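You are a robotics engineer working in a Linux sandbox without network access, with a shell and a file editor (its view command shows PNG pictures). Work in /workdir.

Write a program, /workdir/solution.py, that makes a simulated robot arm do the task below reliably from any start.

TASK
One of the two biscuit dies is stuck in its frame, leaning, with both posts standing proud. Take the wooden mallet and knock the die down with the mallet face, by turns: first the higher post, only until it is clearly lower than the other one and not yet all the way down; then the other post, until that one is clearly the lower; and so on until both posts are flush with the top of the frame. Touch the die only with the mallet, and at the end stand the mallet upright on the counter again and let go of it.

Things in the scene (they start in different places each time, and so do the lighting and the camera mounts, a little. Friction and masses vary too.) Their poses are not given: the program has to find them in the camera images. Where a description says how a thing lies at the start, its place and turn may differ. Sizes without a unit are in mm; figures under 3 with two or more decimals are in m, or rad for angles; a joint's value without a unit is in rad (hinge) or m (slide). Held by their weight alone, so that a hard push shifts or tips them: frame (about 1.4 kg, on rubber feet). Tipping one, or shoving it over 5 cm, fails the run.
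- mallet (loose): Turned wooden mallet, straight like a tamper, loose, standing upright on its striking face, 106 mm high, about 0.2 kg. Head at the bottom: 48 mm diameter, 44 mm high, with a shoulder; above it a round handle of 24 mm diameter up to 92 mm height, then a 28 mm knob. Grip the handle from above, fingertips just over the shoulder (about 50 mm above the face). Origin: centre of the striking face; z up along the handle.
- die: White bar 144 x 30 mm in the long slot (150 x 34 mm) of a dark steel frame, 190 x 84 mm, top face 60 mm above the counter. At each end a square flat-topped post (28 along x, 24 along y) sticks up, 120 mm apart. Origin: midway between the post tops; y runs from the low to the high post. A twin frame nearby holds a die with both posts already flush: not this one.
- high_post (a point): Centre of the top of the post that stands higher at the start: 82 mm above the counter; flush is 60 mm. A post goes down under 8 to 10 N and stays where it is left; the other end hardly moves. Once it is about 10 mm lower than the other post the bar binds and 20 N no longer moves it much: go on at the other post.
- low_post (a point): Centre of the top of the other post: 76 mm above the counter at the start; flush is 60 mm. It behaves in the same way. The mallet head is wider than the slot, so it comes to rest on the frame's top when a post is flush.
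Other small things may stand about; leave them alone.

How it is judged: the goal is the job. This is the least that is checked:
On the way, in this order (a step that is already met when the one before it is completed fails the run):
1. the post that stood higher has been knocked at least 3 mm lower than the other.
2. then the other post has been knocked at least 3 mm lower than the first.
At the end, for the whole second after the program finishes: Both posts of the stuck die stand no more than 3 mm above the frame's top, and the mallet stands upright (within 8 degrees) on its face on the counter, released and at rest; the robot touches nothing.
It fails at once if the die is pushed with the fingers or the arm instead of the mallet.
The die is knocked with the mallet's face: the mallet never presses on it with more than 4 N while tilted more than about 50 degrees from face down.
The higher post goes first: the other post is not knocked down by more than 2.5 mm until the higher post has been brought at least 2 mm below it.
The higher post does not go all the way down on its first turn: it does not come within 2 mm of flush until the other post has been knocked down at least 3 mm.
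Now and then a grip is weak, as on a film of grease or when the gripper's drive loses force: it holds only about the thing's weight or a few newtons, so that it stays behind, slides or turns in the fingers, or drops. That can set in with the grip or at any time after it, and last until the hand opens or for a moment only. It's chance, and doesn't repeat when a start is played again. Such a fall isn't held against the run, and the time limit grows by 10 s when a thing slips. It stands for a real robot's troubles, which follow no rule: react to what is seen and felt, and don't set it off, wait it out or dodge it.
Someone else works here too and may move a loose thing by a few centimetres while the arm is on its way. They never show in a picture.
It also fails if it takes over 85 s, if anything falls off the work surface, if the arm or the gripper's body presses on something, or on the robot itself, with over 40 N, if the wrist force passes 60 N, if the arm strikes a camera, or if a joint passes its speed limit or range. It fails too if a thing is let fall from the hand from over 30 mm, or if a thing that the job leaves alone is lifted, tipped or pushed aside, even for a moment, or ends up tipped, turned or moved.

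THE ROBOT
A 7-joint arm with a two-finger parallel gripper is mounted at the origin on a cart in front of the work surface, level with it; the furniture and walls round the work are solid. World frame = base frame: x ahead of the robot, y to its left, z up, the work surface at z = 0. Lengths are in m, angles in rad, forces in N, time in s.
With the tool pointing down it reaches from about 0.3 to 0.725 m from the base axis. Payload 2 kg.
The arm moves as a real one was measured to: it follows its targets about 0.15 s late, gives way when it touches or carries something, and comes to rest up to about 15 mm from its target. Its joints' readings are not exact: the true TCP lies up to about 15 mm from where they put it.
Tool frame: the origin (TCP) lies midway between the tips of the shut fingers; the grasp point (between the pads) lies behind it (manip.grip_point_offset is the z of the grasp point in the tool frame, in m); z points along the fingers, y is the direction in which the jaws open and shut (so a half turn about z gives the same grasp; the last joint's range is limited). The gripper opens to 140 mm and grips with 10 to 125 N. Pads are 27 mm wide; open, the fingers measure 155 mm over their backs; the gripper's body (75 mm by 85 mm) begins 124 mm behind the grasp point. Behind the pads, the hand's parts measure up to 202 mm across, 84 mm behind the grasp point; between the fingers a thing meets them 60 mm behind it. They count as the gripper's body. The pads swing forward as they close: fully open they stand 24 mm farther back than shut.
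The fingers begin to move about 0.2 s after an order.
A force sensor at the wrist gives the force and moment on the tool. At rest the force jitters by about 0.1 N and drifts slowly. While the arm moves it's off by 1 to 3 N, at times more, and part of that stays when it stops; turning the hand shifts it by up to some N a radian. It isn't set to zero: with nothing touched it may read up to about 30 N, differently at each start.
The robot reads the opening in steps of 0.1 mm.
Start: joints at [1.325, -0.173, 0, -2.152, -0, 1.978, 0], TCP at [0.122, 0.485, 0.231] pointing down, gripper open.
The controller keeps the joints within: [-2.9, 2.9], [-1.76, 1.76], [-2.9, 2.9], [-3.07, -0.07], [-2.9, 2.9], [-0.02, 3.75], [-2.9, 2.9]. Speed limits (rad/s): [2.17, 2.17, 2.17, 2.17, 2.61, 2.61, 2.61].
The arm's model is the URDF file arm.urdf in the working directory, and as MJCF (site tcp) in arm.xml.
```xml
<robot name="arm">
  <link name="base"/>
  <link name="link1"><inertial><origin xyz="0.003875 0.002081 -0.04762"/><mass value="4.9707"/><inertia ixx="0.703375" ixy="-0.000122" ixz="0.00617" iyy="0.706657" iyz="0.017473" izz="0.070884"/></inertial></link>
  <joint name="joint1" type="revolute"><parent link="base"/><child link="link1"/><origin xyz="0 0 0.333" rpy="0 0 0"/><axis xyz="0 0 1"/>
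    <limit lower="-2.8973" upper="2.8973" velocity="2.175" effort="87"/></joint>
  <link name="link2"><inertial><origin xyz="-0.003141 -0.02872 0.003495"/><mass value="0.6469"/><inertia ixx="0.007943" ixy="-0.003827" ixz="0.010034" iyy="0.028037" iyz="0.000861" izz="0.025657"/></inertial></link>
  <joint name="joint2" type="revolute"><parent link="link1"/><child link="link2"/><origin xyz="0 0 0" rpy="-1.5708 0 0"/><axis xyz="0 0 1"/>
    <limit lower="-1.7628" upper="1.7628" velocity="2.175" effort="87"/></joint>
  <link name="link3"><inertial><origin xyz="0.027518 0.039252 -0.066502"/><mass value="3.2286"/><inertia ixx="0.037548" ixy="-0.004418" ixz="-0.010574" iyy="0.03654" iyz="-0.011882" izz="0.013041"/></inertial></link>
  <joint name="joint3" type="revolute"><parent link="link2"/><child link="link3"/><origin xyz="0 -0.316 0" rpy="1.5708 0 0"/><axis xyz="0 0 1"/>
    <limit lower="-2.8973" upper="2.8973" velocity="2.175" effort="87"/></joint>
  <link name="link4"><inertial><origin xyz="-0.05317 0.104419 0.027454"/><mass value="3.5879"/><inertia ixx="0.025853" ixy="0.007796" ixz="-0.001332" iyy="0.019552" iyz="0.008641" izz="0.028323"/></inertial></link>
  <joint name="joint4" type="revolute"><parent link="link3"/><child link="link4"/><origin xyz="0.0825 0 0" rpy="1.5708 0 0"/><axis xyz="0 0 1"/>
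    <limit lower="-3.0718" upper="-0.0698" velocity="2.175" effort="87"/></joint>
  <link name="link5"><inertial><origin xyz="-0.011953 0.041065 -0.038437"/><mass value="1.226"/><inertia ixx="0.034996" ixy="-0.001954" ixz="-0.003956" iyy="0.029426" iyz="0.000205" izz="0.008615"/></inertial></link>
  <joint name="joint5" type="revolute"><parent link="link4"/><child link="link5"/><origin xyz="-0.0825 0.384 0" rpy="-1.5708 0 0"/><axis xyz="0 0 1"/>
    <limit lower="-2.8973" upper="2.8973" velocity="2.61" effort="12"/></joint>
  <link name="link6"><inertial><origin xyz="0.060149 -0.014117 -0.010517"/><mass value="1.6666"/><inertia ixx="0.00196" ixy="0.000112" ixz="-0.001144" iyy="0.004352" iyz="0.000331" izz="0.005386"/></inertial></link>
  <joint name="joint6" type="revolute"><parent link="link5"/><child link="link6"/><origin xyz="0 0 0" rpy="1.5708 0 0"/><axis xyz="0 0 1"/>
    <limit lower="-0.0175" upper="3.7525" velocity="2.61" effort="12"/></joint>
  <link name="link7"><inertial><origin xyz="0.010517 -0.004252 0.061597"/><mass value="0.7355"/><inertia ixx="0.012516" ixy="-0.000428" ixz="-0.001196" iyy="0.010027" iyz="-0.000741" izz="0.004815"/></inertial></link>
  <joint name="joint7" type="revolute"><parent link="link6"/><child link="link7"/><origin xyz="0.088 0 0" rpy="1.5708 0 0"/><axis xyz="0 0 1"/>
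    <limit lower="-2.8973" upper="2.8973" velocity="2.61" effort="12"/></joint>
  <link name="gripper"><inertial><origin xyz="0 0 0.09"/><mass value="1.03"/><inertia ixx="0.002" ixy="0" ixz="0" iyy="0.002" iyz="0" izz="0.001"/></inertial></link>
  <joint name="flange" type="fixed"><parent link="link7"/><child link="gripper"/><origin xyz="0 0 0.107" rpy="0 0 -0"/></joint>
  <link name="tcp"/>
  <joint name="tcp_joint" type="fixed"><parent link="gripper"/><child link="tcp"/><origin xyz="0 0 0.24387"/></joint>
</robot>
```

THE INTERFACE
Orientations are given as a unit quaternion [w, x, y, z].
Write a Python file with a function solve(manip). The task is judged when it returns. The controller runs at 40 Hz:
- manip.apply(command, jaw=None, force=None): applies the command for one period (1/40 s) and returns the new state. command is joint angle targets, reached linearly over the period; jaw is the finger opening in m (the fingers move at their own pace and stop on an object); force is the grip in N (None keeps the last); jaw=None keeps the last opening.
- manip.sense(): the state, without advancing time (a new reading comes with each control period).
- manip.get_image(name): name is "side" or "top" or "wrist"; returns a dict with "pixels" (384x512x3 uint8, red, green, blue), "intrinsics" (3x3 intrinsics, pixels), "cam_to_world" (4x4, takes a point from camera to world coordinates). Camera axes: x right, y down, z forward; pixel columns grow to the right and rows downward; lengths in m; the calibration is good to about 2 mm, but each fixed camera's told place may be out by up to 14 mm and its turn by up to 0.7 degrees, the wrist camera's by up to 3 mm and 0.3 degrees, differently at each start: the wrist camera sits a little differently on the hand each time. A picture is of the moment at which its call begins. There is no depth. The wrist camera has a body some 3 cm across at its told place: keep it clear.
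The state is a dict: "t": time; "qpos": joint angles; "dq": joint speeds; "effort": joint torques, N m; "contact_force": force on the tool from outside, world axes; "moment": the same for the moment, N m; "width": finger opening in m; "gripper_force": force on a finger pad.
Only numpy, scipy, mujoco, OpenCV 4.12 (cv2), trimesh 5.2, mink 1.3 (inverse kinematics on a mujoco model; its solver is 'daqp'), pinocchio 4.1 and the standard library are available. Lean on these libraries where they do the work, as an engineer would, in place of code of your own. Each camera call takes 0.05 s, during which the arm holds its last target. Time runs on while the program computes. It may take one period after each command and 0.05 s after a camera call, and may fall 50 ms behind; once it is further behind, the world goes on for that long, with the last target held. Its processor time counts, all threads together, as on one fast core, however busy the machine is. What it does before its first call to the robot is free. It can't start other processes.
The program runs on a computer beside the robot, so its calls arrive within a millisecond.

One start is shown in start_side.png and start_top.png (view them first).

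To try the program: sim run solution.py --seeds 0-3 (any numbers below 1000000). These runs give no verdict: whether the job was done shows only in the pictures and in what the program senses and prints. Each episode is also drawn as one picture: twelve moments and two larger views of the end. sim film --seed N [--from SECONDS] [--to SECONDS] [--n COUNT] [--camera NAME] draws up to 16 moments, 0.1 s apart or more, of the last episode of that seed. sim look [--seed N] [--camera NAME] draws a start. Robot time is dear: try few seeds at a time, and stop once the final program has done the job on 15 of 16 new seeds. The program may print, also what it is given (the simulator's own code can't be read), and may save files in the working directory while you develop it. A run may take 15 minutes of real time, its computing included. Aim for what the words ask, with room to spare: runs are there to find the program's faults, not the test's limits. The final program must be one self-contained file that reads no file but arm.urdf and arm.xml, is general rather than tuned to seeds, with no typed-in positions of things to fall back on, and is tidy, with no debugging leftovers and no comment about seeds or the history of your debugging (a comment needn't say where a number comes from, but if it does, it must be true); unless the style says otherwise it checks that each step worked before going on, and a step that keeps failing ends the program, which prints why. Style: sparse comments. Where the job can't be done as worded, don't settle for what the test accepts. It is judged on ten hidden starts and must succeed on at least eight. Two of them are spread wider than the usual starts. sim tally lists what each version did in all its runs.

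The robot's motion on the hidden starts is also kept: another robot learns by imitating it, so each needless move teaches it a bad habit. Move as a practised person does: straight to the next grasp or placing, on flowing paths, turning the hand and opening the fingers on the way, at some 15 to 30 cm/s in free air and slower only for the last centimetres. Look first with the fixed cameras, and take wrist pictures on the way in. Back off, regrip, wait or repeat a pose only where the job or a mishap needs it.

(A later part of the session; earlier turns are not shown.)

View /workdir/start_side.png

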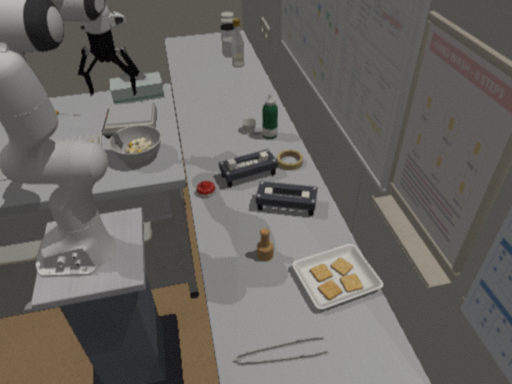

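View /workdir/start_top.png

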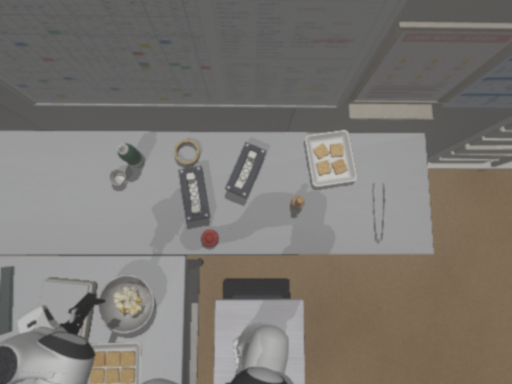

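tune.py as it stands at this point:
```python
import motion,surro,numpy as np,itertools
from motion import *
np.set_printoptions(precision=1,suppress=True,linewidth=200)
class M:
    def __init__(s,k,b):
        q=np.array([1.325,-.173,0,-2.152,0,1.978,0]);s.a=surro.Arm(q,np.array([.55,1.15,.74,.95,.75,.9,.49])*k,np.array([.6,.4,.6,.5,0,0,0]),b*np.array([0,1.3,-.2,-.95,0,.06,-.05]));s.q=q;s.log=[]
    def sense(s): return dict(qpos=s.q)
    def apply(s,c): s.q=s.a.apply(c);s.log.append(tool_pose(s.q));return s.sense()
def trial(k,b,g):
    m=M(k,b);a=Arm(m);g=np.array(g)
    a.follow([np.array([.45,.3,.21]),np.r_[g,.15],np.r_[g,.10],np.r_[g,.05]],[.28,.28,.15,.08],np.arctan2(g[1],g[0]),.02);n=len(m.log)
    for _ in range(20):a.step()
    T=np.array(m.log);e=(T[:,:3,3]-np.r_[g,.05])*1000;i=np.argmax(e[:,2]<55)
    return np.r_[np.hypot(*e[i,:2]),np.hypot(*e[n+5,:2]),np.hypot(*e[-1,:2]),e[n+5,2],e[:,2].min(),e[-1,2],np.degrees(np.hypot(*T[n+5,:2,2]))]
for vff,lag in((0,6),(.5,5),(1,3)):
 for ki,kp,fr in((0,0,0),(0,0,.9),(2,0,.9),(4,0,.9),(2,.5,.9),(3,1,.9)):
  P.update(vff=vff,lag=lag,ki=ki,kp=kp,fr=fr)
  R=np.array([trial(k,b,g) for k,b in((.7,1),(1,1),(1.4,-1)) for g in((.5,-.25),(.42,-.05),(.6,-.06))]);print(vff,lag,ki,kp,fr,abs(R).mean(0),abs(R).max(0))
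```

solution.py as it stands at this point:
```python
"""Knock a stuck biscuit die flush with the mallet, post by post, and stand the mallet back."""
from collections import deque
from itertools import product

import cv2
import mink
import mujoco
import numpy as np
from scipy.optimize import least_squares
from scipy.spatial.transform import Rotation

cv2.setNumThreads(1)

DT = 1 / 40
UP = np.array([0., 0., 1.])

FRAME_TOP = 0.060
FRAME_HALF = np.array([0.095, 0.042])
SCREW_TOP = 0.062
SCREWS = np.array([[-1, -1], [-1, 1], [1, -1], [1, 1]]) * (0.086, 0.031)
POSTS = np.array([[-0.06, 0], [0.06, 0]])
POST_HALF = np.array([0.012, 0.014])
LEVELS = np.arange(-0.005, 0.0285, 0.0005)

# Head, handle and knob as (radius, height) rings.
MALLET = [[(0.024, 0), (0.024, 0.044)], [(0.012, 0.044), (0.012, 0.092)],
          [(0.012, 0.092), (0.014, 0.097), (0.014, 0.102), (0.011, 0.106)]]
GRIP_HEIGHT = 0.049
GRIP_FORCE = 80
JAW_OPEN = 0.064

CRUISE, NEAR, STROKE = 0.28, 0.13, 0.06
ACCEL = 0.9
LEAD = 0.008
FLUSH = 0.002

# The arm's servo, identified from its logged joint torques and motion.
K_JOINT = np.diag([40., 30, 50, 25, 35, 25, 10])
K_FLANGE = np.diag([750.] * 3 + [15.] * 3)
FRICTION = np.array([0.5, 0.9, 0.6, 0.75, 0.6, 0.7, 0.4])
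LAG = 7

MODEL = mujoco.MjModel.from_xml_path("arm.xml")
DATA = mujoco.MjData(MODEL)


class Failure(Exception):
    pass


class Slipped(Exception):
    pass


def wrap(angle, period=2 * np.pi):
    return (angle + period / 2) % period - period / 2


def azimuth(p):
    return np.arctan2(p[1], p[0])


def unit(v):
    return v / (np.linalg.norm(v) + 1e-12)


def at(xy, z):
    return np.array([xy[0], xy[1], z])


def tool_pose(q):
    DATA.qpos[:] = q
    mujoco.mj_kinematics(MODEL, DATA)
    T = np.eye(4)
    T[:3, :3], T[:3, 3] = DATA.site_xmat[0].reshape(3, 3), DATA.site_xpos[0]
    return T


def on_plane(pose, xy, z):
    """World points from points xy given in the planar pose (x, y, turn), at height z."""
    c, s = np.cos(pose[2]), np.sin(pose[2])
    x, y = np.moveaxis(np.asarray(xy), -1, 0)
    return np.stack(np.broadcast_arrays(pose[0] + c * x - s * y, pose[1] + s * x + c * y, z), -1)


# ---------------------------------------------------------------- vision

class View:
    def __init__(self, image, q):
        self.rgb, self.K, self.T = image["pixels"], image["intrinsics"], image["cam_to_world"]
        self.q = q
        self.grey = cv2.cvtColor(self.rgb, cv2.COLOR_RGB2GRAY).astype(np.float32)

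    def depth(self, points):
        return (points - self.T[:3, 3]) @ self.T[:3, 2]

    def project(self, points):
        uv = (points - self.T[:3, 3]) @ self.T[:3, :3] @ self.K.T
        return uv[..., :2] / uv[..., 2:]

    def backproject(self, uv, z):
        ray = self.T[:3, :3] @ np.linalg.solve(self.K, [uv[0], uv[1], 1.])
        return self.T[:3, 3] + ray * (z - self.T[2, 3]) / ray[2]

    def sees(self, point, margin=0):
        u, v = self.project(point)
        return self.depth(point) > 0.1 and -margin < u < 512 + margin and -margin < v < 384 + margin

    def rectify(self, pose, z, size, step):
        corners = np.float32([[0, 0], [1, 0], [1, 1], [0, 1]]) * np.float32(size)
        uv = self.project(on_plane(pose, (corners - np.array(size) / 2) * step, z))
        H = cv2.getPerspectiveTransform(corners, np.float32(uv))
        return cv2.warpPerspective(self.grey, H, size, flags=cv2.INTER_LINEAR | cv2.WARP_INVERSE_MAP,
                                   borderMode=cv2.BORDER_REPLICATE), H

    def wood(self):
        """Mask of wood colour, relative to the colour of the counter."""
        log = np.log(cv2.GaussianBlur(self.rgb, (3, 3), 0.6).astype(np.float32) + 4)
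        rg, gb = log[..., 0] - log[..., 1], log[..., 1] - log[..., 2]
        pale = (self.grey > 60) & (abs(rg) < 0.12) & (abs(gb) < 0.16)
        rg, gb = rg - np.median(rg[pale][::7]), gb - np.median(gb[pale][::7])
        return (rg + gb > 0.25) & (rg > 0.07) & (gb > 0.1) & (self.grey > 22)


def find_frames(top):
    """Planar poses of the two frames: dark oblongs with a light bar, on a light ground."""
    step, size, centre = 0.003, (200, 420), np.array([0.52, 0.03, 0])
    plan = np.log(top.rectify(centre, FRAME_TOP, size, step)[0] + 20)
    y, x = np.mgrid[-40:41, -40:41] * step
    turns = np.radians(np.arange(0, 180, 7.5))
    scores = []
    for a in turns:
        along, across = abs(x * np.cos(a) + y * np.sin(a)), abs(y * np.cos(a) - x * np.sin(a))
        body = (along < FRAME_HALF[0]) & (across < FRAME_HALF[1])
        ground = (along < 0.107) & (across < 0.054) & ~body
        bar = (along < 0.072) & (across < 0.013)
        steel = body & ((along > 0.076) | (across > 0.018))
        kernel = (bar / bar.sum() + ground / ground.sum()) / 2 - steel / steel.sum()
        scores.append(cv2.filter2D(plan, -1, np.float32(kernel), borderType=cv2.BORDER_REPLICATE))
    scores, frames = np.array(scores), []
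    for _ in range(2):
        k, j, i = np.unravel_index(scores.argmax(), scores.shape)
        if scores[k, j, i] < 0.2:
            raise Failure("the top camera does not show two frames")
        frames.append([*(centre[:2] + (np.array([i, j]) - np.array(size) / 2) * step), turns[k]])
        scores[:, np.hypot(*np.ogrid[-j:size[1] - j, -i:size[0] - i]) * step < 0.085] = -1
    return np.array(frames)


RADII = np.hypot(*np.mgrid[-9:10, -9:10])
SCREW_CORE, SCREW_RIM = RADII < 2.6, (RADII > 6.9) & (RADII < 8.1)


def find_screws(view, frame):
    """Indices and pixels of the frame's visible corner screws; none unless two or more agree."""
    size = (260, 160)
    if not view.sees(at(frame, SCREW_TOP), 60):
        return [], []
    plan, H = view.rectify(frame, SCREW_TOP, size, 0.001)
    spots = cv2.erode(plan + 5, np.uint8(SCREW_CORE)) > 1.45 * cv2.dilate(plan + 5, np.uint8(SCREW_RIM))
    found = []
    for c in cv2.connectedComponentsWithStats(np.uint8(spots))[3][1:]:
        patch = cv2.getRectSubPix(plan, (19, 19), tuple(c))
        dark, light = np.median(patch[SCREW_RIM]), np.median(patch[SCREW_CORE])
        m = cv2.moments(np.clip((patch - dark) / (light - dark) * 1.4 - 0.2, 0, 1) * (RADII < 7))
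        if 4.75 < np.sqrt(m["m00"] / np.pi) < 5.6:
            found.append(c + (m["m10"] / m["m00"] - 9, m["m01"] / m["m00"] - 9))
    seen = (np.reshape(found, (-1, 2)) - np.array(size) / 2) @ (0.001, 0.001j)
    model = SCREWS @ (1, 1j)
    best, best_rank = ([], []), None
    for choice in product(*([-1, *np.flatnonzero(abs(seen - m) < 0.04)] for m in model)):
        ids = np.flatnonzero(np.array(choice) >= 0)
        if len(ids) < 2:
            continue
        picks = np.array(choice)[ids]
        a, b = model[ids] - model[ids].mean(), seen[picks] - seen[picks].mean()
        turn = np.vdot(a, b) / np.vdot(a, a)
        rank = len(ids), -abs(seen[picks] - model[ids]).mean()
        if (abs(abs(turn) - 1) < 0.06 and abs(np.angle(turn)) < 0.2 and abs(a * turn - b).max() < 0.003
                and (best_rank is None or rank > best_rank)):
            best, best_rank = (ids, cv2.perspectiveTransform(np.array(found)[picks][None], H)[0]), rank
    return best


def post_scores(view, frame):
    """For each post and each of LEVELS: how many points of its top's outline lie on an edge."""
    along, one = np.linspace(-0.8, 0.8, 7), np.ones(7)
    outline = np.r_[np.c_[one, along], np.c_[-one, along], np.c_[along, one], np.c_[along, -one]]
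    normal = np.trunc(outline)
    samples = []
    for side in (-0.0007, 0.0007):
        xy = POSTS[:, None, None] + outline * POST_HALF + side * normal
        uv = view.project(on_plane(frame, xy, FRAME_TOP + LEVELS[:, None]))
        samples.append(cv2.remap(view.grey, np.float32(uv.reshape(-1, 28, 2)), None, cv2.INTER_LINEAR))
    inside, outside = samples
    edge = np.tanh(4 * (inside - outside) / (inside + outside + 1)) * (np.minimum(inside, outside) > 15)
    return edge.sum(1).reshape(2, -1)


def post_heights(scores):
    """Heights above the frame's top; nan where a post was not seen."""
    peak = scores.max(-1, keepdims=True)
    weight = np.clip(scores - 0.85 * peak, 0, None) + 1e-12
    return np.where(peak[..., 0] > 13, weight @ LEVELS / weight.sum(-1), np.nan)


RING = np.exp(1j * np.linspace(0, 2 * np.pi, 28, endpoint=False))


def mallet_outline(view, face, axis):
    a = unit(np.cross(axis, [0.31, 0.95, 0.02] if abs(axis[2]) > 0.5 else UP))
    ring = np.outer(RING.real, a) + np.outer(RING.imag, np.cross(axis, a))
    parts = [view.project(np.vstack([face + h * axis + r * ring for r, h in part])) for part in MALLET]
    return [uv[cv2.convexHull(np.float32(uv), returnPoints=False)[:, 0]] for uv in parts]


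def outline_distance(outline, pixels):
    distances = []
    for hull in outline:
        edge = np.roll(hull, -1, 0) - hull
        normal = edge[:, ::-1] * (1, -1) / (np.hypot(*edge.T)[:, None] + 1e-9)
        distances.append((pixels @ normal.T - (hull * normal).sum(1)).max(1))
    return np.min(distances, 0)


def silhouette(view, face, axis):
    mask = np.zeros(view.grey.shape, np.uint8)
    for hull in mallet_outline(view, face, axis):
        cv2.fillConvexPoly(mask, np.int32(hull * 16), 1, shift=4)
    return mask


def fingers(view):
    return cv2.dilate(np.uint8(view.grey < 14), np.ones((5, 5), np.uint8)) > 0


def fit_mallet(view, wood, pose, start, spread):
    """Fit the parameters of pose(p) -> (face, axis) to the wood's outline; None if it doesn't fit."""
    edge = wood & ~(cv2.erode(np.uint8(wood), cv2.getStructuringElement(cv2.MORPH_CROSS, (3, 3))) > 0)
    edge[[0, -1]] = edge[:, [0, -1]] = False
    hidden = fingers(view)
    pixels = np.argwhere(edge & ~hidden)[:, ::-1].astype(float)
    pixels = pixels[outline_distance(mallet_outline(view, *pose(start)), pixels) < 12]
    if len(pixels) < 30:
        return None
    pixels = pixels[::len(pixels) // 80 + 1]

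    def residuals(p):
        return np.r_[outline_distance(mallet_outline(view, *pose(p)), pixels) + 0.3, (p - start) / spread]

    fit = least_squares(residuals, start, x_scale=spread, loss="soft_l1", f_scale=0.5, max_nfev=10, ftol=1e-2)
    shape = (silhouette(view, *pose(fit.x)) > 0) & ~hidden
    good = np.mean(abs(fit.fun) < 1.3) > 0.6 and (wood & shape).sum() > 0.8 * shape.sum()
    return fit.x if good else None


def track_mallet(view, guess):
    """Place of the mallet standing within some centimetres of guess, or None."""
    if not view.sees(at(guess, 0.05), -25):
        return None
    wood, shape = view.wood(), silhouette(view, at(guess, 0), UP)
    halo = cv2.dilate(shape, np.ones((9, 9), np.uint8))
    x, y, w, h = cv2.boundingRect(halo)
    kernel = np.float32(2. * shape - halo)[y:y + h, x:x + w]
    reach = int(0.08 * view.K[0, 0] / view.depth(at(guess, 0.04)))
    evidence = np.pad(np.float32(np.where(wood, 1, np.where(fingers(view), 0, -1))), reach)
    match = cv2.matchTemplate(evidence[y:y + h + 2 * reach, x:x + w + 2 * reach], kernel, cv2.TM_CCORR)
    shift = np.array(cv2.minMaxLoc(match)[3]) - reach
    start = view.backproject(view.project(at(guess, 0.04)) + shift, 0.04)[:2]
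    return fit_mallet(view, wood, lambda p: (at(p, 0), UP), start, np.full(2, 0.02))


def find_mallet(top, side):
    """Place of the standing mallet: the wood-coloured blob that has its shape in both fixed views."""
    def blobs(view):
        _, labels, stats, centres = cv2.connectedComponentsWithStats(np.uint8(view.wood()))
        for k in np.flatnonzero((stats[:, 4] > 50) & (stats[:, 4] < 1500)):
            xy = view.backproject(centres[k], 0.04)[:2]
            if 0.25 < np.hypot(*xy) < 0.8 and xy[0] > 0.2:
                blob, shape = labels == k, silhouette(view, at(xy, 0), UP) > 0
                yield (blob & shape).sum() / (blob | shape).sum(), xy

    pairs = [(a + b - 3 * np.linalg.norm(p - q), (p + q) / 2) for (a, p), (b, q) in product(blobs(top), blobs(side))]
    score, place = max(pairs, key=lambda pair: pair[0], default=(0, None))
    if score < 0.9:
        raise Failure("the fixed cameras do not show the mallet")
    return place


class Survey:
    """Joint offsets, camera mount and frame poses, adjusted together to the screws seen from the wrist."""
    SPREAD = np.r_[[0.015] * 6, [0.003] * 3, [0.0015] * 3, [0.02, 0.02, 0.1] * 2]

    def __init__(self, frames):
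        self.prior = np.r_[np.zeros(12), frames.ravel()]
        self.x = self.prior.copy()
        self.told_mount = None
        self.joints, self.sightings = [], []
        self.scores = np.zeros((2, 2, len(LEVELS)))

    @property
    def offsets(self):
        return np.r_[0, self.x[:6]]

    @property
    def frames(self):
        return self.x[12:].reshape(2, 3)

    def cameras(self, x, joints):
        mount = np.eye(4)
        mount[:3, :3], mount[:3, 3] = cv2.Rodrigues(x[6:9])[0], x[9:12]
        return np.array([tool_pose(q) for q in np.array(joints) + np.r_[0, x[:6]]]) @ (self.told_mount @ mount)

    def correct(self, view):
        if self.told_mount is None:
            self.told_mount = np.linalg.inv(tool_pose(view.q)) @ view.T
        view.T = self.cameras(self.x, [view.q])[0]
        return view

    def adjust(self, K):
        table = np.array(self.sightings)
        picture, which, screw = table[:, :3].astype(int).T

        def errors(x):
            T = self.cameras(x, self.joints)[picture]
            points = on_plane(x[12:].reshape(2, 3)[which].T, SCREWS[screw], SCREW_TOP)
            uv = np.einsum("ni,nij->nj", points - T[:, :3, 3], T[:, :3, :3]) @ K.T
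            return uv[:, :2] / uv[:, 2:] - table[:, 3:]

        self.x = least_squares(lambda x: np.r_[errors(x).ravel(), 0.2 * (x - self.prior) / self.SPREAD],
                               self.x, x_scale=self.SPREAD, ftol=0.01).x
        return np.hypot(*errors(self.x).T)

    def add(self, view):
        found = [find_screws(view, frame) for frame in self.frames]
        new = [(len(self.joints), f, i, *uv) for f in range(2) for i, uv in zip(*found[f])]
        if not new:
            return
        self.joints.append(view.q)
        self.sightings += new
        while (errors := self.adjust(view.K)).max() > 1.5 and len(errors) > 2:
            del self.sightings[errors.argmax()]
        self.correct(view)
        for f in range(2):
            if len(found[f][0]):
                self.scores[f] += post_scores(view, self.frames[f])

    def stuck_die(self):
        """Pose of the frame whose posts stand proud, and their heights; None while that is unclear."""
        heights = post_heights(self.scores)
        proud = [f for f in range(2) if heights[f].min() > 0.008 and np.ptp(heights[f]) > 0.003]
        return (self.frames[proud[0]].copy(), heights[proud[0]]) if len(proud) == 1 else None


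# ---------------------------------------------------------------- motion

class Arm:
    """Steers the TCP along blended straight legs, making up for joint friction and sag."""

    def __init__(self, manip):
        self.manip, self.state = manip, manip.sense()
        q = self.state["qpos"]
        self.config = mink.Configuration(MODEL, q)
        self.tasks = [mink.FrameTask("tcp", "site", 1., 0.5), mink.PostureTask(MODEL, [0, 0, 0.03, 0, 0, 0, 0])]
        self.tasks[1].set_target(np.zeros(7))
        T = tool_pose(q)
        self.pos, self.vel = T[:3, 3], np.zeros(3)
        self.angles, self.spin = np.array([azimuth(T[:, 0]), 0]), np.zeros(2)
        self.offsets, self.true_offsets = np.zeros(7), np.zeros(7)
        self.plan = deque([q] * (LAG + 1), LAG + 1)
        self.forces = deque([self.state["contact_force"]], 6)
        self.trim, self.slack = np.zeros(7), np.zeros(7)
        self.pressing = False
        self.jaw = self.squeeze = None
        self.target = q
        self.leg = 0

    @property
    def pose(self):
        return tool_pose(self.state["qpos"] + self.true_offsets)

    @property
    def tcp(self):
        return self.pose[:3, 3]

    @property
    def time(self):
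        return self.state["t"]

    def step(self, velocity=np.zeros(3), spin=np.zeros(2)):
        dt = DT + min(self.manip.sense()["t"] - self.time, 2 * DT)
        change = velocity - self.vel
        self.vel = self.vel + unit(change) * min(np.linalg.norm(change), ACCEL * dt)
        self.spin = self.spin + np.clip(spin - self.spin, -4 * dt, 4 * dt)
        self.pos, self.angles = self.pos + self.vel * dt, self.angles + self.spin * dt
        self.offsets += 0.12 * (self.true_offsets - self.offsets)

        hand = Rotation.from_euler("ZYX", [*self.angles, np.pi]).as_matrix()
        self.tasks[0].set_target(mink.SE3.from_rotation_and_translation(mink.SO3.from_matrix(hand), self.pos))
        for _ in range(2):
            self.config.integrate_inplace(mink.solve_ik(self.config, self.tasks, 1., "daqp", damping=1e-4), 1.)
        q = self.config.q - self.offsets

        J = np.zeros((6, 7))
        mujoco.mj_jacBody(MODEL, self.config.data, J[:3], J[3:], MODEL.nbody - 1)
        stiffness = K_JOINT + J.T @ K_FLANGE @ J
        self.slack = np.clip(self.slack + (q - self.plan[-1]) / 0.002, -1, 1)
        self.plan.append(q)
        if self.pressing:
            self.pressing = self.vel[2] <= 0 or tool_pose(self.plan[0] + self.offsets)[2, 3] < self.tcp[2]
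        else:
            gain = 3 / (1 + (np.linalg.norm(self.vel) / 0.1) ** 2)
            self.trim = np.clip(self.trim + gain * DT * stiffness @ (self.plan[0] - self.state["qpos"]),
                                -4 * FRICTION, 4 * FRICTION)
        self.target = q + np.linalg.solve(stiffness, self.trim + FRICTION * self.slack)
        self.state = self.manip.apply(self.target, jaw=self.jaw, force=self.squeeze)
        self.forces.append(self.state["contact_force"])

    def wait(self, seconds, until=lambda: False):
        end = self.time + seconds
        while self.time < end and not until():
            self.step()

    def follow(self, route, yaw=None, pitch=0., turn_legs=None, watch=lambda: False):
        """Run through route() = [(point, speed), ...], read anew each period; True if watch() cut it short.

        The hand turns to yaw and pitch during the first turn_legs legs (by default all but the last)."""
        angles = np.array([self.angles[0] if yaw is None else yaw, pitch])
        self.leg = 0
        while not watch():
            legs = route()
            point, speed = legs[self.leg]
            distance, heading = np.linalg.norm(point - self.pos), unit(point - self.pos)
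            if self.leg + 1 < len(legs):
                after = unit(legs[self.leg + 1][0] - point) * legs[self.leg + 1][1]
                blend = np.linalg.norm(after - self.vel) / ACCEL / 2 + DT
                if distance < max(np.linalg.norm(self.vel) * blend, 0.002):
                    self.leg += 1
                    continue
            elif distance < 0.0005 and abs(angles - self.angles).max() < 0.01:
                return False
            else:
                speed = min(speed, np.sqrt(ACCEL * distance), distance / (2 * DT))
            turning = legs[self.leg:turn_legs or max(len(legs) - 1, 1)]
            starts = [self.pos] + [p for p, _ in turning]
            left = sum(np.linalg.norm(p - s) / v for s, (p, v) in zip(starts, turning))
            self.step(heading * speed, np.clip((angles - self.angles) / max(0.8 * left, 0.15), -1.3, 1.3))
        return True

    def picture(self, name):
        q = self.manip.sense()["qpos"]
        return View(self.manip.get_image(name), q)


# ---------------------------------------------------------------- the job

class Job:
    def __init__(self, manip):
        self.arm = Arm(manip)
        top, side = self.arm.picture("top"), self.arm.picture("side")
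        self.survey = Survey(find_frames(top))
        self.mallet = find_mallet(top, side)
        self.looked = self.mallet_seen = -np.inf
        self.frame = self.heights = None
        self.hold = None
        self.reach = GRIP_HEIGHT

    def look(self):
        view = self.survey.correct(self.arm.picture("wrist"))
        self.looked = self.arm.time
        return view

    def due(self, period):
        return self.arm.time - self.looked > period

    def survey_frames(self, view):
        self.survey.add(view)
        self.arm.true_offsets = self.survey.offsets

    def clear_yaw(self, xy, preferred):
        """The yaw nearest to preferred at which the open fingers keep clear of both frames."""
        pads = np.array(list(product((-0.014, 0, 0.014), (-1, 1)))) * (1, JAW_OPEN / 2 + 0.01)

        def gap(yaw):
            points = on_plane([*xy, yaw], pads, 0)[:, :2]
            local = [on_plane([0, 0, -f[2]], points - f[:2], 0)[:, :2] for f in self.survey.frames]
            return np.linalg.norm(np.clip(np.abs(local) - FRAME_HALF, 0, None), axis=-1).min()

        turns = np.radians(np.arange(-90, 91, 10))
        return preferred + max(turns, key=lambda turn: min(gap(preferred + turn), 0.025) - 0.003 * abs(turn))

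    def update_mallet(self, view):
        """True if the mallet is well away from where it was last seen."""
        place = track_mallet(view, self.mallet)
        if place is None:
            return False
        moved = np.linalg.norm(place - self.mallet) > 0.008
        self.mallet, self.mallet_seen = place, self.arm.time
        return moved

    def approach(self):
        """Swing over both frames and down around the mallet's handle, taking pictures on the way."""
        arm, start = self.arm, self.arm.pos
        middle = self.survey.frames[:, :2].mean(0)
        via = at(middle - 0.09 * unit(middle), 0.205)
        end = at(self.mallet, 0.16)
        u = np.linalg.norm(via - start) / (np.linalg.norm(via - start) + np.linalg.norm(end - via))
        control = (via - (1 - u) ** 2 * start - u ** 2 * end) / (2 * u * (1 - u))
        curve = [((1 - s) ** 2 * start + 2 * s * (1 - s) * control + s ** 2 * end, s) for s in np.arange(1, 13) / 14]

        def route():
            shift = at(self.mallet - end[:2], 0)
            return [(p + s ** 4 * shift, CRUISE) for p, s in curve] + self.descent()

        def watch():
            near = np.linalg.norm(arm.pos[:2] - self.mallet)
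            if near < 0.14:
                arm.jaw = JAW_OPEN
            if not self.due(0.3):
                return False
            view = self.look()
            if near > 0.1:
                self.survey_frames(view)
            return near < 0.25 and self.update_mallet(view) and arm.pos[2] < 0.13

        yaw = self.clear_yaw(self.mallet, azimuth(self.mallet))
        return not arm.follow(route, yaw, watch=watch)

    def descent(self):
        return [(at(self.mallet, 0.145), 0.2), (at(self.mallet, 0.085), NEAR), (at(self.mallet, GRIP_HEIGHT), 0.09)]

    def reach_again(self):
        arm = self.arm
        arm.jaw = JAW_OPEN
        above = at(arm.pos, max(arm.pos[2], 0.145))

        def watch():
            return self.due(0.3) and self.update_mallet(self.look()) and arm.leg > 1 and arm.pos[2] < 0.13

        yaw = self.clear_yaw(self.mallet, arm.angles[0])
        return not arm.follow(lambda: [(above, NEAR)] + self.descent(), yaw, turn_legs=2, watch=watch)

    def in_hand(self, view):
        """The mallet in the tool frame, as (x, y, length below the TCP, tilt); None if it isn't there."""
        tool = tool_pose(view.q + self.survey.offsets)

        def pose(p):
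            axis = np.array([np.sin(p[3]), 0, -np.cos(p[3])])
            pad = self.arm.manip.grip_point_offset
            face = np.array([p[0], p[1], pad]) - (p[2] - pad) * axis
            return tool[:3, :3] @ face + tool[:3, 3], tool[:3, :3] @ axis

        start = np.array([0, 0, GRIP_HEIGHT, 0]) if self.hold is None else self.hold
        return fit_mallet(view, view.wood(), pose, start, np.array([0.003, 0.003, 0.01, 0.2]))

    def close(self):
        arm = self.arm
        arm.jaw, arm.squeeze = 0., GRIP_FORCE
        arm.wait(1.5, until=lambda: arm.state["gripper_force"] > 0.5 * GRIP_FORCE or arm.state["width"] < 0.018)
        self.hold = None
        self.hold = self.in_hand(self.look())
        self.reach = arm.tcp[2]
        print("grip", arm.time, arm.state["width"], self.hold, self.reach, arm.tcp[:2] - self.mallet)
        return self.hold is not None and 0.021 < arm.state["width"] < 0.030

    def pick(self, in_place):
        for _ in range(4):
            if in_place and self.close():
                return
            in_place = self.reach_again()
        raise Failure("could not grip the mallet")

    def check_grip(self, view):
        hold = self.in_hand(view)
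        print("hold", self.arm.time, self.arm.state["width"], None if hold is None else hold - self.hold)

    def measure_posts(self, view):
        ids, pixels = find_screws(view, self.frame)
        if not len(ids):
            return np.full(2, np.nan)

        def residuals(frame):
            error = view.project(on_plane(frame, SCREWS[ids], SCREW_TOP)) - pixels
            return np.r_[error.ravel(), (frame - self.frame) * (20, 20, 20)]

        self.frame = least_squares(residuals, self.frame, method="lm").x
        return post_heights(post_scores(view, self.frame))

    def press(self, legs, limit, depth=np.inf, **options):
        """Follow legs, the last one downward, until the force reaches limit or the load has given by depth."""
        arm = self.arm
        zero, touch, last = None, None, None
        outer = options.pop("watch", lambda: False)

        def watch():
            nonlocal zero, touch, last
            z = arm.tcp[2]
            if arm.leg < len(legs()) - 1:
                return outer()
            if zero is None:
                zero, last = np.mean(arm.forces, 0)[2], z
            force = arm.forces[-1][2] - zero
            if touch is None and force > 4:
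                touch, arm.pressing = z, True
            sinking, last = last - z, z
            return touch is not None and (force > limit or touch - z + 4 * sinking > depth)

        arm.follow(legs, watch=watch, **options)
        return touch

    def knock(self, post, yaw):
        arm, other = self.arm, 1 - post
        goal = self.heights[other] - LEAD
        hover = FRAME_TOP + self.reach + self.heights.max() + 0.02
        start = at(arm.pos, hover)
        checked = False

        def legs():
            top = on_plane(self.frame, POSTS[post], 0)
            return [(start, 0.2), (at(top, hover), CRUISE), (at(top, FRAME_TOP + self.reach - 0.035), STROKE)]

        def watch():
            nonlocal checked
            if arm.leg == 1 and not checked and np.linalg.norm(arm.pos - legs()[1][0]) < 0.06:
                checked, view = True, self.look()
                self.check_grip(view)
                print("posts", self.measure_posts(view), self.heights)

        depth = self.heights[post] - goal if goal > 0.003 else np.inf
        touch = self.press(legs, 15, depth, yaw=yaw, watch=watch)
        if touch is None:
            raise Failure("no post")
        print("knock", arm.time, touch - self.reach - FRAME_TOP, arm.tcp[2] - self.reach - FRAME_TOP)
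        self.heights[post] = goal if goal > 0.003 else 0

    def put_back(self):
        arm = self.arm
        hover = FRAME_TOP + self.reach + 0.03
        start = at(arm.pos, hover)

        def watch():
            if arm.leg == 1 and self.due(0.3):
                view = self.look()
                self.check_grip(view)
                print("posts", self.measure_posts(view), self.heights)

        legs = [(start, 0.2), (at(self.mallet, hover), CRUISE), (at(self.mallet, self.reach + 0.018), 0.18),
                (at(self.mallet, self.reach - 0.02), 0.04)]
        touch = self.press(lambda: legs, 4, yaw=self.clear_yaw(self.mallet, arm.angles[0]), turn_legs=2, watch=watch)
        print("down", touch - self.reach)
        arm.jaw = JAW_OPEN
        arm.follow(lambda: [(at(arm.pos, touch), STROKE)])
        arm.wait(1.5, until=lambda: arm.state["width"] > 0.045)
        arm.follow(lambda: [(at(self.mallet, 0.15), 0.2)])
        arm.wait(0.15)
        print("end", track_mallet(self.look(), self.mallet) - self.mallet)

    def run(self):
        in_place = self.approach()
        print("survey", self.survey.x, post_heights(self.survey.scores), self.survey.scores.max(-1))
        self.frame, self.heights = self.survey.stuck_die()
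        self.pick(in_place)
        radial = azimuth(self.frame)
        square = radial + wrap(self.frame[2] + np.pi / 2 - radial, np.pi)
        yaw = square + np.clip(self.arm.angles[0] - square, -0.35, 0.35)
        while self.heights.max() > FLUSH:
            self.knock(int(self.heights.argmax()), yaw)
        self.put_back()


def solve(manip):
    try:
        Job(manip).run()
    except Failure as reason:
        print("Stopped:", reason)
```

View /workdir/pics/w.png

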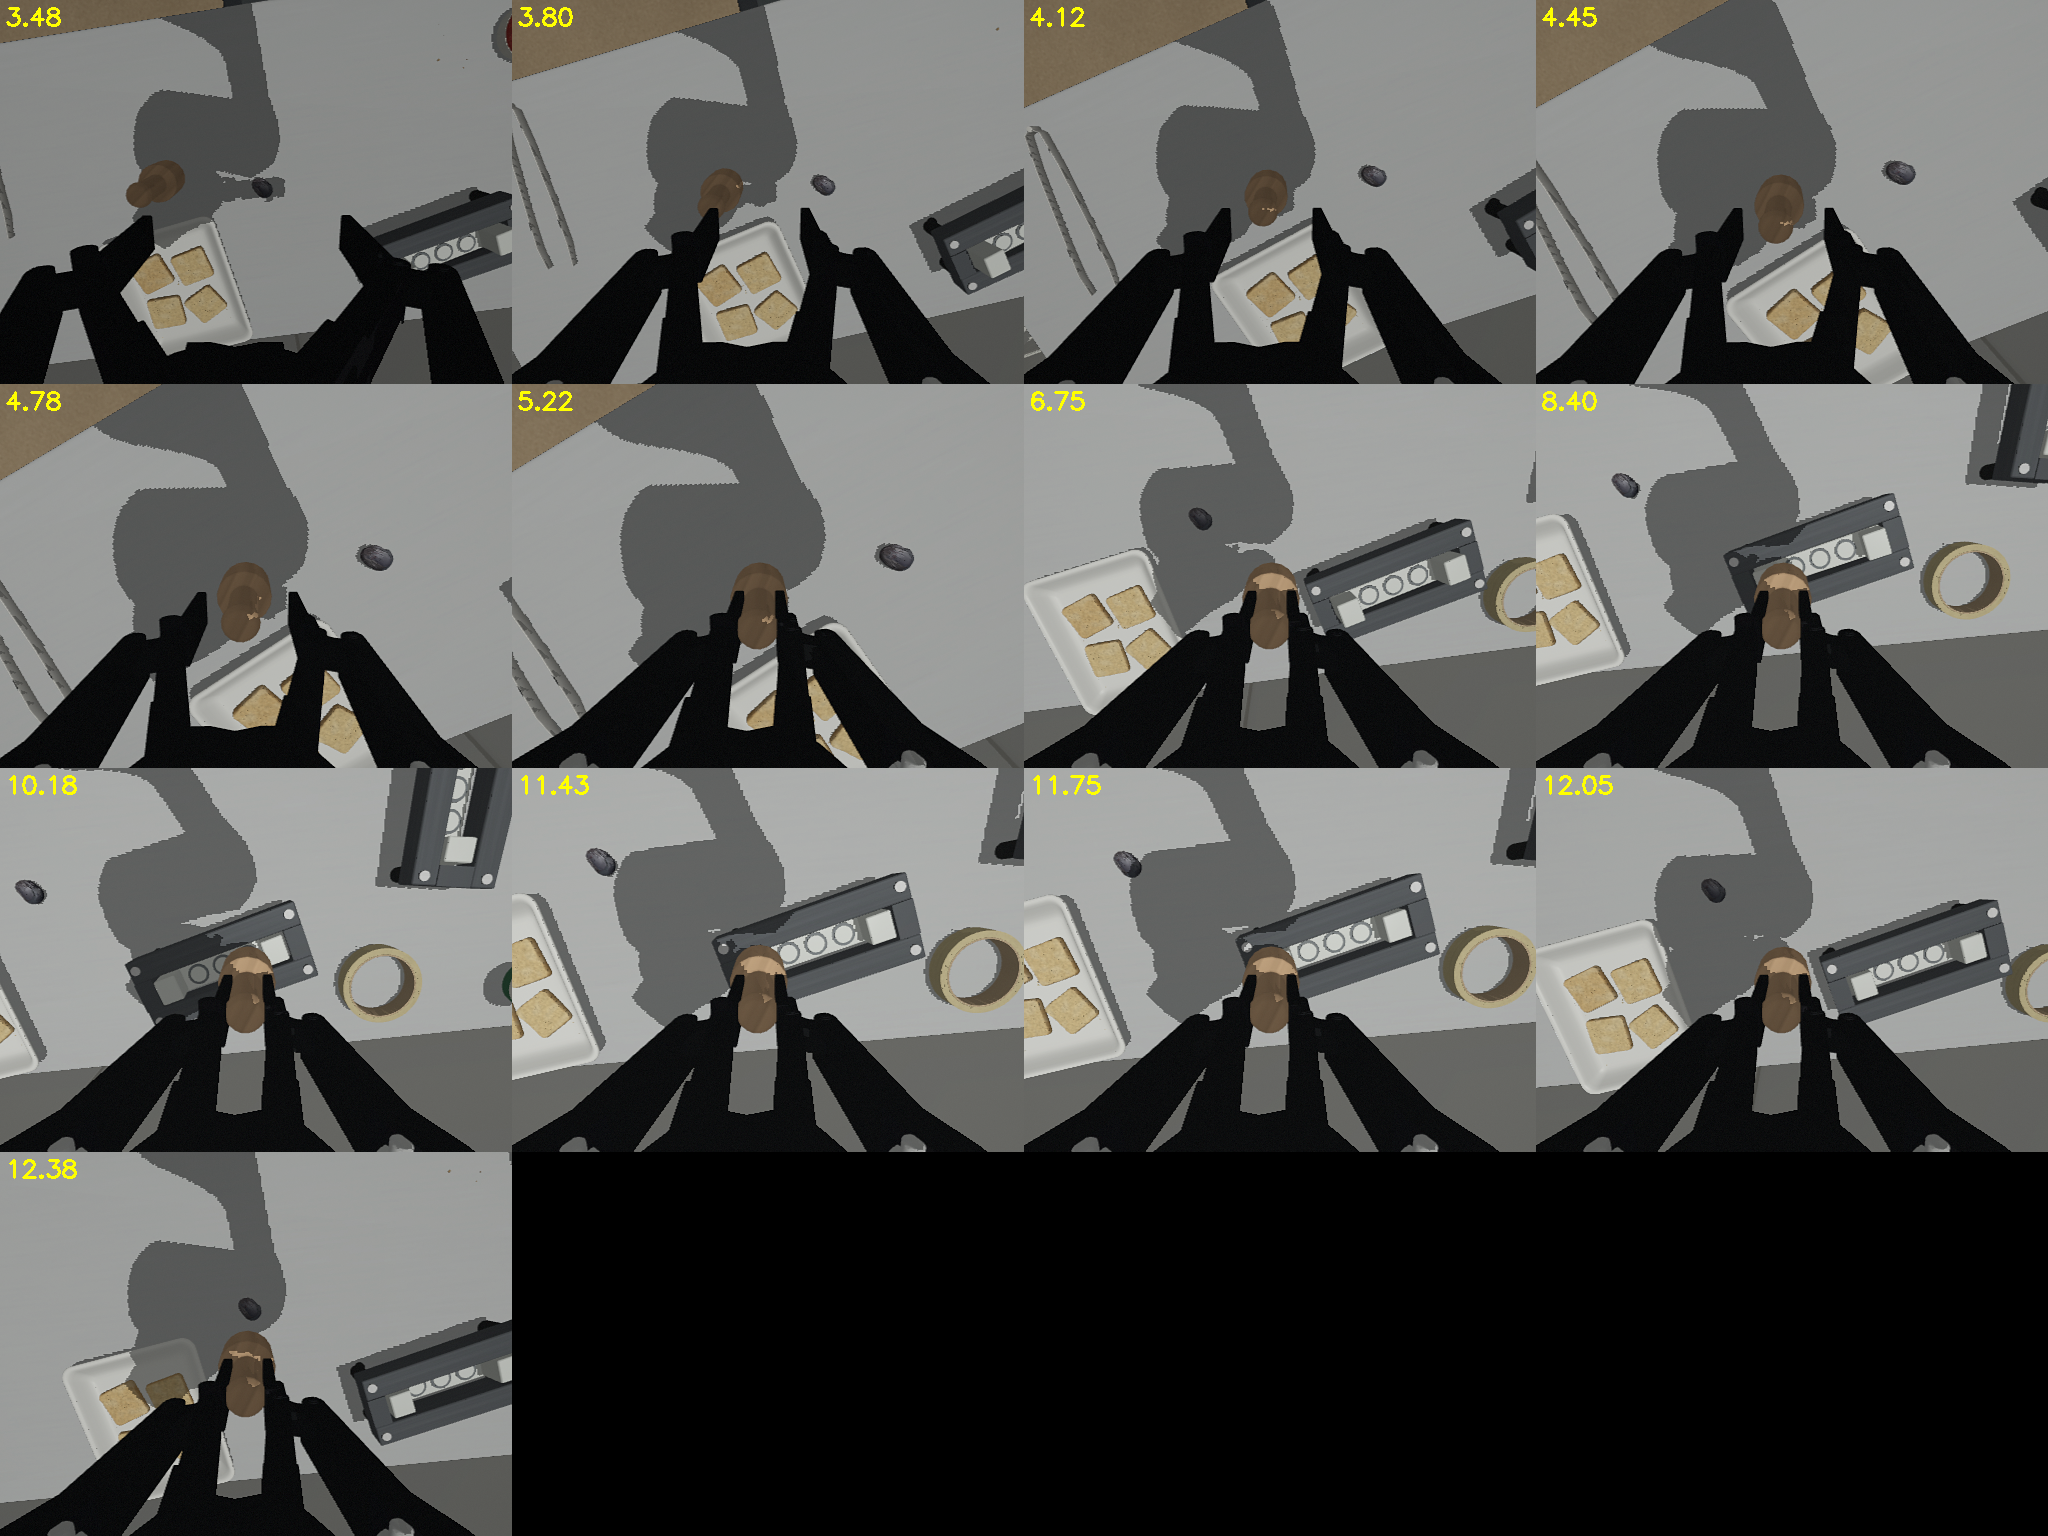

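```bash
cd /workdir; python - <<'E'
s=open('solution.py').read()
a=s.index("    def step(self, velocity"); b=s.index("    def wait(self")
s=s[:a]+'''    def advance(self, velocity, spin):
        change = velocity - self.vel
        self.vel = self.vel + unit(change) * min(np.linalg.norm(change), ACCEL * DT)
        self.spin = self.spin + np.clip(spin - self.spin, -4 * DT, 4 * DT)
        self.pos, self.angles = self.pos + self.vel * DT, self.angles + self.spin * DT
        self.recent.append(np.r_[self.pos, self.angles])
        smooth = np.mean(self.recent, 0)
        hand = Rotation.from_euler("ZYX", [*smooth[3:], np.pi]).as_matrix()
        self.tasks[0].set_target(mink.SE3.from_rotation_and_translation(mink.SO3.from_matrix(hand), smooth[:3]))
        for _ in range(2):
            self.config.integrate_inplace(mink.solve_ik(self.config, self.tasks, 1., "daqp", damping=1e-4), 1.)
        self.plan.append(self.config.q)
        self.offsets += 0.12 * (self.true_offsets - self.offsets)

    def step(self, velocity=np.zeros(3), spin=np.zeros(2)):
        missed = round((self.manip.sense()["t"] - self.time) / DT)
        for _ in range(1 + min(missed, 2)):
            self.advance(velocity, spin)
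        q = self.plan[-1]
        dq, ddq = (q - self.plan[-2]) / DT, (q - 2 * self.plan[-2] + self.plan[-3]) / DT ** 2
        J = np.zeros((6, 7))
        mujoco.mj_jacBody(MODEL, self.config.data, J[:3], J[3:], MODEL.nbody - 1)
        stiffness, damping = K_JOINT + J.T @ K_FLANGE @ J, D_JOINT + J.T @ D_FLANGE @ J
        self.slack = np.clip(self.slack + dq * DT / 0.002, -1, 1)
        if self.pressing:
            self.pressing = self.vel[2] <= 0 or tool_pose(self.plan[0])[2, 3] < self.tcp[2]
        else:
            error = self.plan[0] - self.offsets - self.state["qpos"]
            gain = KI / (1 + (np.linalg.norm(self.vel) / 0.1) ** 2)
            self.trim = np.clip(self.trim + gain * DT * stiffness @ error, -4 * FRICTION, 4 * FRICTION)
        torque = self.trim + FRICTION * self.slack + VF * damping @ dq + AF * self.config.get_inertia_matrix() @ ddq
        self.state = self.manip.apply(q - self.offsets + np.linalg.solve(stiffness, torque),
                                      jaw=self.jaw, force=self.squeeze)
        self.forces.append(self.state["contact_force"])

'''+s[b:]
s=s.replace("        self.target = q\n","").replace("        self.offsets, self.true_offsets = np","        self.recent = deque([np.r_[self.pos, self.angles]] * SMOOTH, SMOOTH)\n        self.offsets, self.true_offsets = np")
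s=s.replace("LAG = 7\n","D_JOINT = np.diag([4.5, 6.3, 5.5, 5.5, 3, 2, 1])\nD_FLANGE = np.diag([37.] * 3 + [2.] * 3)\nLAG = 4\nSMOOTH=6;KI=3;VF=1;AF=1\n")
open('solution.py','w').write(s)
E
cat > tune.py <<'E'
import solution as S,surro,numpy as np
from solution import *
np.set_printoptions(precision=1,suppress=True,linewidth=200)
class M:
    def __init__(s,k,b):
        q=np.array([1.325,-.173,0,-2.152,0,1.978,0]);s.a=surro.Arm(q,np.array([.55,1.15,.74,.95,.75,.9,.49])*k,np.array([.6,.4,.6,.5,0,0,0]),b*np.array([0,1.3,-.2,-.95,0,.06,-.05]));s.q=q;s.log=[];s.t=0;s.c=q;s.cs=[]
    def sense(s): return dict(qpos=s.q,t=s.t,contact_force=np.zeros(3))
    def apply(s,c,**k): s.c=c;s.cs.append(c);s.q=s.a.apply(c);s.t+=DT;s.log.append(tool_pose(s.q)[:3,3]);return s.sense()
def trial(k,b,g):
    m=M(k,b);a=Arm(m);g=np.array(g);last=[0];o=[]
    def w():
        if m.t-last[0]>.3: last[0]=m.t;m.apply(m.c);m.apply(m.c)
    def ev(g,z0,z1):
        n=len(m.log);a.wait(.4);P=np.array(m.log[n0:]);P=P[np.argmax(np.hypot(*(P[:,:2]-g).T)<.02):];P=P[P[:,2]<z0];o.extend([np.hypot(*(P[:,:2]-g).T).max(),z1-P[:,2].min(),np.linalg.norm(m.log[n+7]-at(g,z1))])
    n0=0;a.follow(lambda:[(np.array([.5,.25,.2]),.28),(at(g,.145),.25),(at(g,.085),.13),(at(g,.05),.09)],azimuth(g),watch=w);ev(g,.115,.05)
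    for p in([.65,.03],[.62,.146],[.52,.08]):
        n0=len(m.log);st=at(a.pos,.15);a.follow(lambda:[(st,.2),(at(p,.15),.28),(at(p,.11),.06)],0);ev(p,.135,.11)
    P=np.array(m.log);j=np.sqrt((np.diff(P,3,axis=0)**2).sum(1).mean())/DT**3
    return np.r_[np.array(o)*1000,j,m.t,abs(np.diff(m.cs,axis=0)).max()/DT]
for sm,vf,af,lag,acc in((1,0,0,6,.9),(6,0,0,6,.9),(6,1,1,3,.9),(6,1,1,4,.9),(8,1,1,3,.9),(6,.7,.7,4,.9),(6,.5,.7,4,.9),(6,1,1,3,.7),(6,.8,1,4,.7),(8,.8,1,4,.8)):
  S.SMOOTH,S.VF,S.AF,S.LAG,S.ACCEL=sm,vf,af,lag,acc
  R=np.array([trial(k,b,g) for k,b in((.7,1),(1,1),(1.4,-1)) for g in((.5,-.25),(.42,-.05))]);print(sm,vf,af,lag,acc,abs(R).max(0))
E
time python tune.py
```

```text
1 0 0 6 0.9 [ 7.2  5.9  6.  10.2  2.1  4.4  7.7  2.6  3.1  5.2  3.3  3.3 13.5 11.6  1.8]
6 0 0 6 0.9 [ 6.7  5.3  4.3  9.5  1.8  6.2  8.2  2.5  3.8  5.6  3.6  2.3 13.5 11.6  1.8]
6 1 1 3 0.9 [ 5.6  4.3  5.2  9.   1.6  1.9  5.4  1.7  1.9  2.8  2.2  2.2 13.5 11.6  1.8]
6 1 1 4 0.9 [ 3.3  2.3  2.4 10.7  0.4  2.6  7.   0.3  1.3  4.9  1.   1.4 13.4 11.6  1.8]
8 1 1 3 0.9 [ 5.2  3.5  4.6  8.9  1.5  1.8  5.2  1.5  1.7  3.1  2.1  2.2 13.  11.6  1.8]
6 0.7 0.7 4 0.9 [ 5.9  4.   4.7  9.3  1.5  2.5  4.8  1.4  1.7  2.7  2.   2.3 12.7 11.6  1.8]
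6 0.5 0.7 4 0.9 [ 6.3  4.9  4.9  8.3  2.5  2.9  4.7  2.1  2.3  3.7  3.2  3.5 12.7 11.6  1.8]
6 1 1 3 0.7 [ 5.2  4.4  5.3  8.   1.5  2.6  7.   1.7  1.9  4.1  2.2  2.3 12.8 11.9  1.8]
6 0.8 1 4 0.7 [ 4.1  3.1  3.6  7.2  1.   2.7  6.4  0.5  1.8  5.7  1.4  3.3 12.4 11.9  1.8]
8 0.8 1 4 0.8 [ 3.9  2.4  3.2  7.4  0.8  3.5  4.9  0.5  3.4  4.2  1.2  4.5 12.6 11.6  1.8]

real	0m22.051s
user	0m22.413s
sys	0m0.077s
```

```bash
cd /workdir; python - <<'E'
s=open('solution.py').read()
s=s.replace("    def step(self, velocity=np.zeros(3), spin=np.zeros(2)):\n","    def step(self, velocity=np.zeros(3), spin=np.zeros(2), ahead=0.):\n        self.order = velocity, spin\n")
s=s.replace("apply(q - self.offsets + np","apply(q + ahead * dq - self.offsets + np")
s=s.replace("        self.leg = 0\n\n    @property","        self.order = np.zeros(3), np.zeros(2)\n        self.leg = 0\n\n    @property")
s=s.replace('''    def picture(self, name):
''','''    def picture(self, name):
        if self.vel.any():
            self.step(*self.order, ahead=DT)  # the target stands still for two periods during the call
''')
a=s.index("        angles = np.array([self.angles[0] if yaw"); b=s.index("    def picture")
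s=s[:a]+'''        angles = np.array([self.angles[0] if yaw is None else yaw, pitch])
        start, self.leg = self.pos, 0
        while not watch():
            legs = route()
            point, speed = legs[self.leg]
            heading = unit(point - (legs[self.leg - 1][0] if self.leg else start))
            distance = (point - self.pos) @ heading
            aside = point - self.pos - distance * heading
            if self.leg + 1 < len(legs):
                after = unit(legs[self.leg + 1][0] - point) * legs[self.leg + 1][1]
                blend = np.linalg.norm(after - self.vel) / ACCEL / 2 + DT / 2
                if distance < max(self.vel @ heading * blend, 0.001):
                    self.leg += 1
                    continue
            elif np.linalg.norm(point - self.pos) < 0.0005 and abs(angles - self.angles).max() < 0.01:
                return False
            else:
                speed = np.sign(distance) * min(speed, closing_speed(abs(distance)))
            turning = legs[self.leg:turn_legs or max(len(legs) - 1, 1)]
            starts = [self.pos] + [p for p, _ in turning]
            left = sum(np.linalg.norm(p - s) / v for s, (p, v) in zip(starts, turning))
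            self.step(heading * speed + unit(aside) * min(closing_speed(np.linalg.norm(aside)), CRUISE),
                      np.clip((angles - self.angles) / max(0.8 * left, 0.15), -1.3, 1.3))
        return True

'''+s[b:]
s=s.replace('''class Arm:''','''def closing_speed(distance):
    return min(np.sqrt(1.3 * ACCEL * distance), distance / (3 * DT))


class Arm:''')
open('solution.py','w').write(s)
s=open('tune.py').read()
s=s.replace("last[0]=m.t;m.apply","last[0]=m.t;a.step(*a.order,ahead=DT);m.apply").replace("0);ev(p","0,watch=lambda:a.leg==1 and w());ev(p")
open('tune.py','w').write(s)
E
time python tune.py
```

```text
1 0 0 6 0.9 [17.9  4.6  4.7 14.9  2.7  3.9  9.   2.1  4.5  7.7  4.   4.1 13.7 11.6  2.2]
6 0 0 6 0.9 [17.1  4.1  3.5 14.8  2.3  5.   8.6  1.8  3.8  8.3  3.9  3.3 13.2 11.6  2.2]
6 1 1 3 0.9 [16.9  2.4  2.7 11.2  1.8  2.1  2.9  1.3  1.9  3.9  2.1  2.4 14.5 11.6  2.6]
6 1 1 4 0.9 [13.5  0.7  0.9  8.8  1.   2.3  2.   0.   0.8  1.9  0.8  1.5 14.5 11.6  2.6]
8 1 1 3 0.9 [16.2  2.3  2.7 10.9  1.8  2.1  2.8  1.1  1.8  3.9  2.   2.5 13.8 11.6  2.5]
6 0.7 0.7 4 0.9 [16.4  2.3  2.3 11.9  2.2  2.   4.4  0.9  1.2  4.8  2.3  3.1 13.2 11.6  2.4]
6 0.5 0.7 4 0.9 [16.7  3.3  3.2 13.3  3.6  4.7  5.4  1.3  2.   6.3  3.2  4.6 12.6 11.6  2.3]
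6 1 1 3 0.7 [20.1  2.6  3.  10.8  2.   2.5  2.9  1.3  1.9  3.3  2.2  2.7 12.9 12.   2.2]
6 0.8 1 4 0.7 [17.9  1.3  1.5  9.1  1.8  2.1  3.4  0.2  1.   3.6  1.8  2.8 12.3 12.   2.1]
8 0.8 1 4 0.8 [15.6  1.6  1.7  8.3  1.8  2.1  3.1  0.1  1.   3.6  1.3  3.8 12.6 11.9  2.2]

real	0m22.156s
user	0m22.492s
sys	0m0.099s
```

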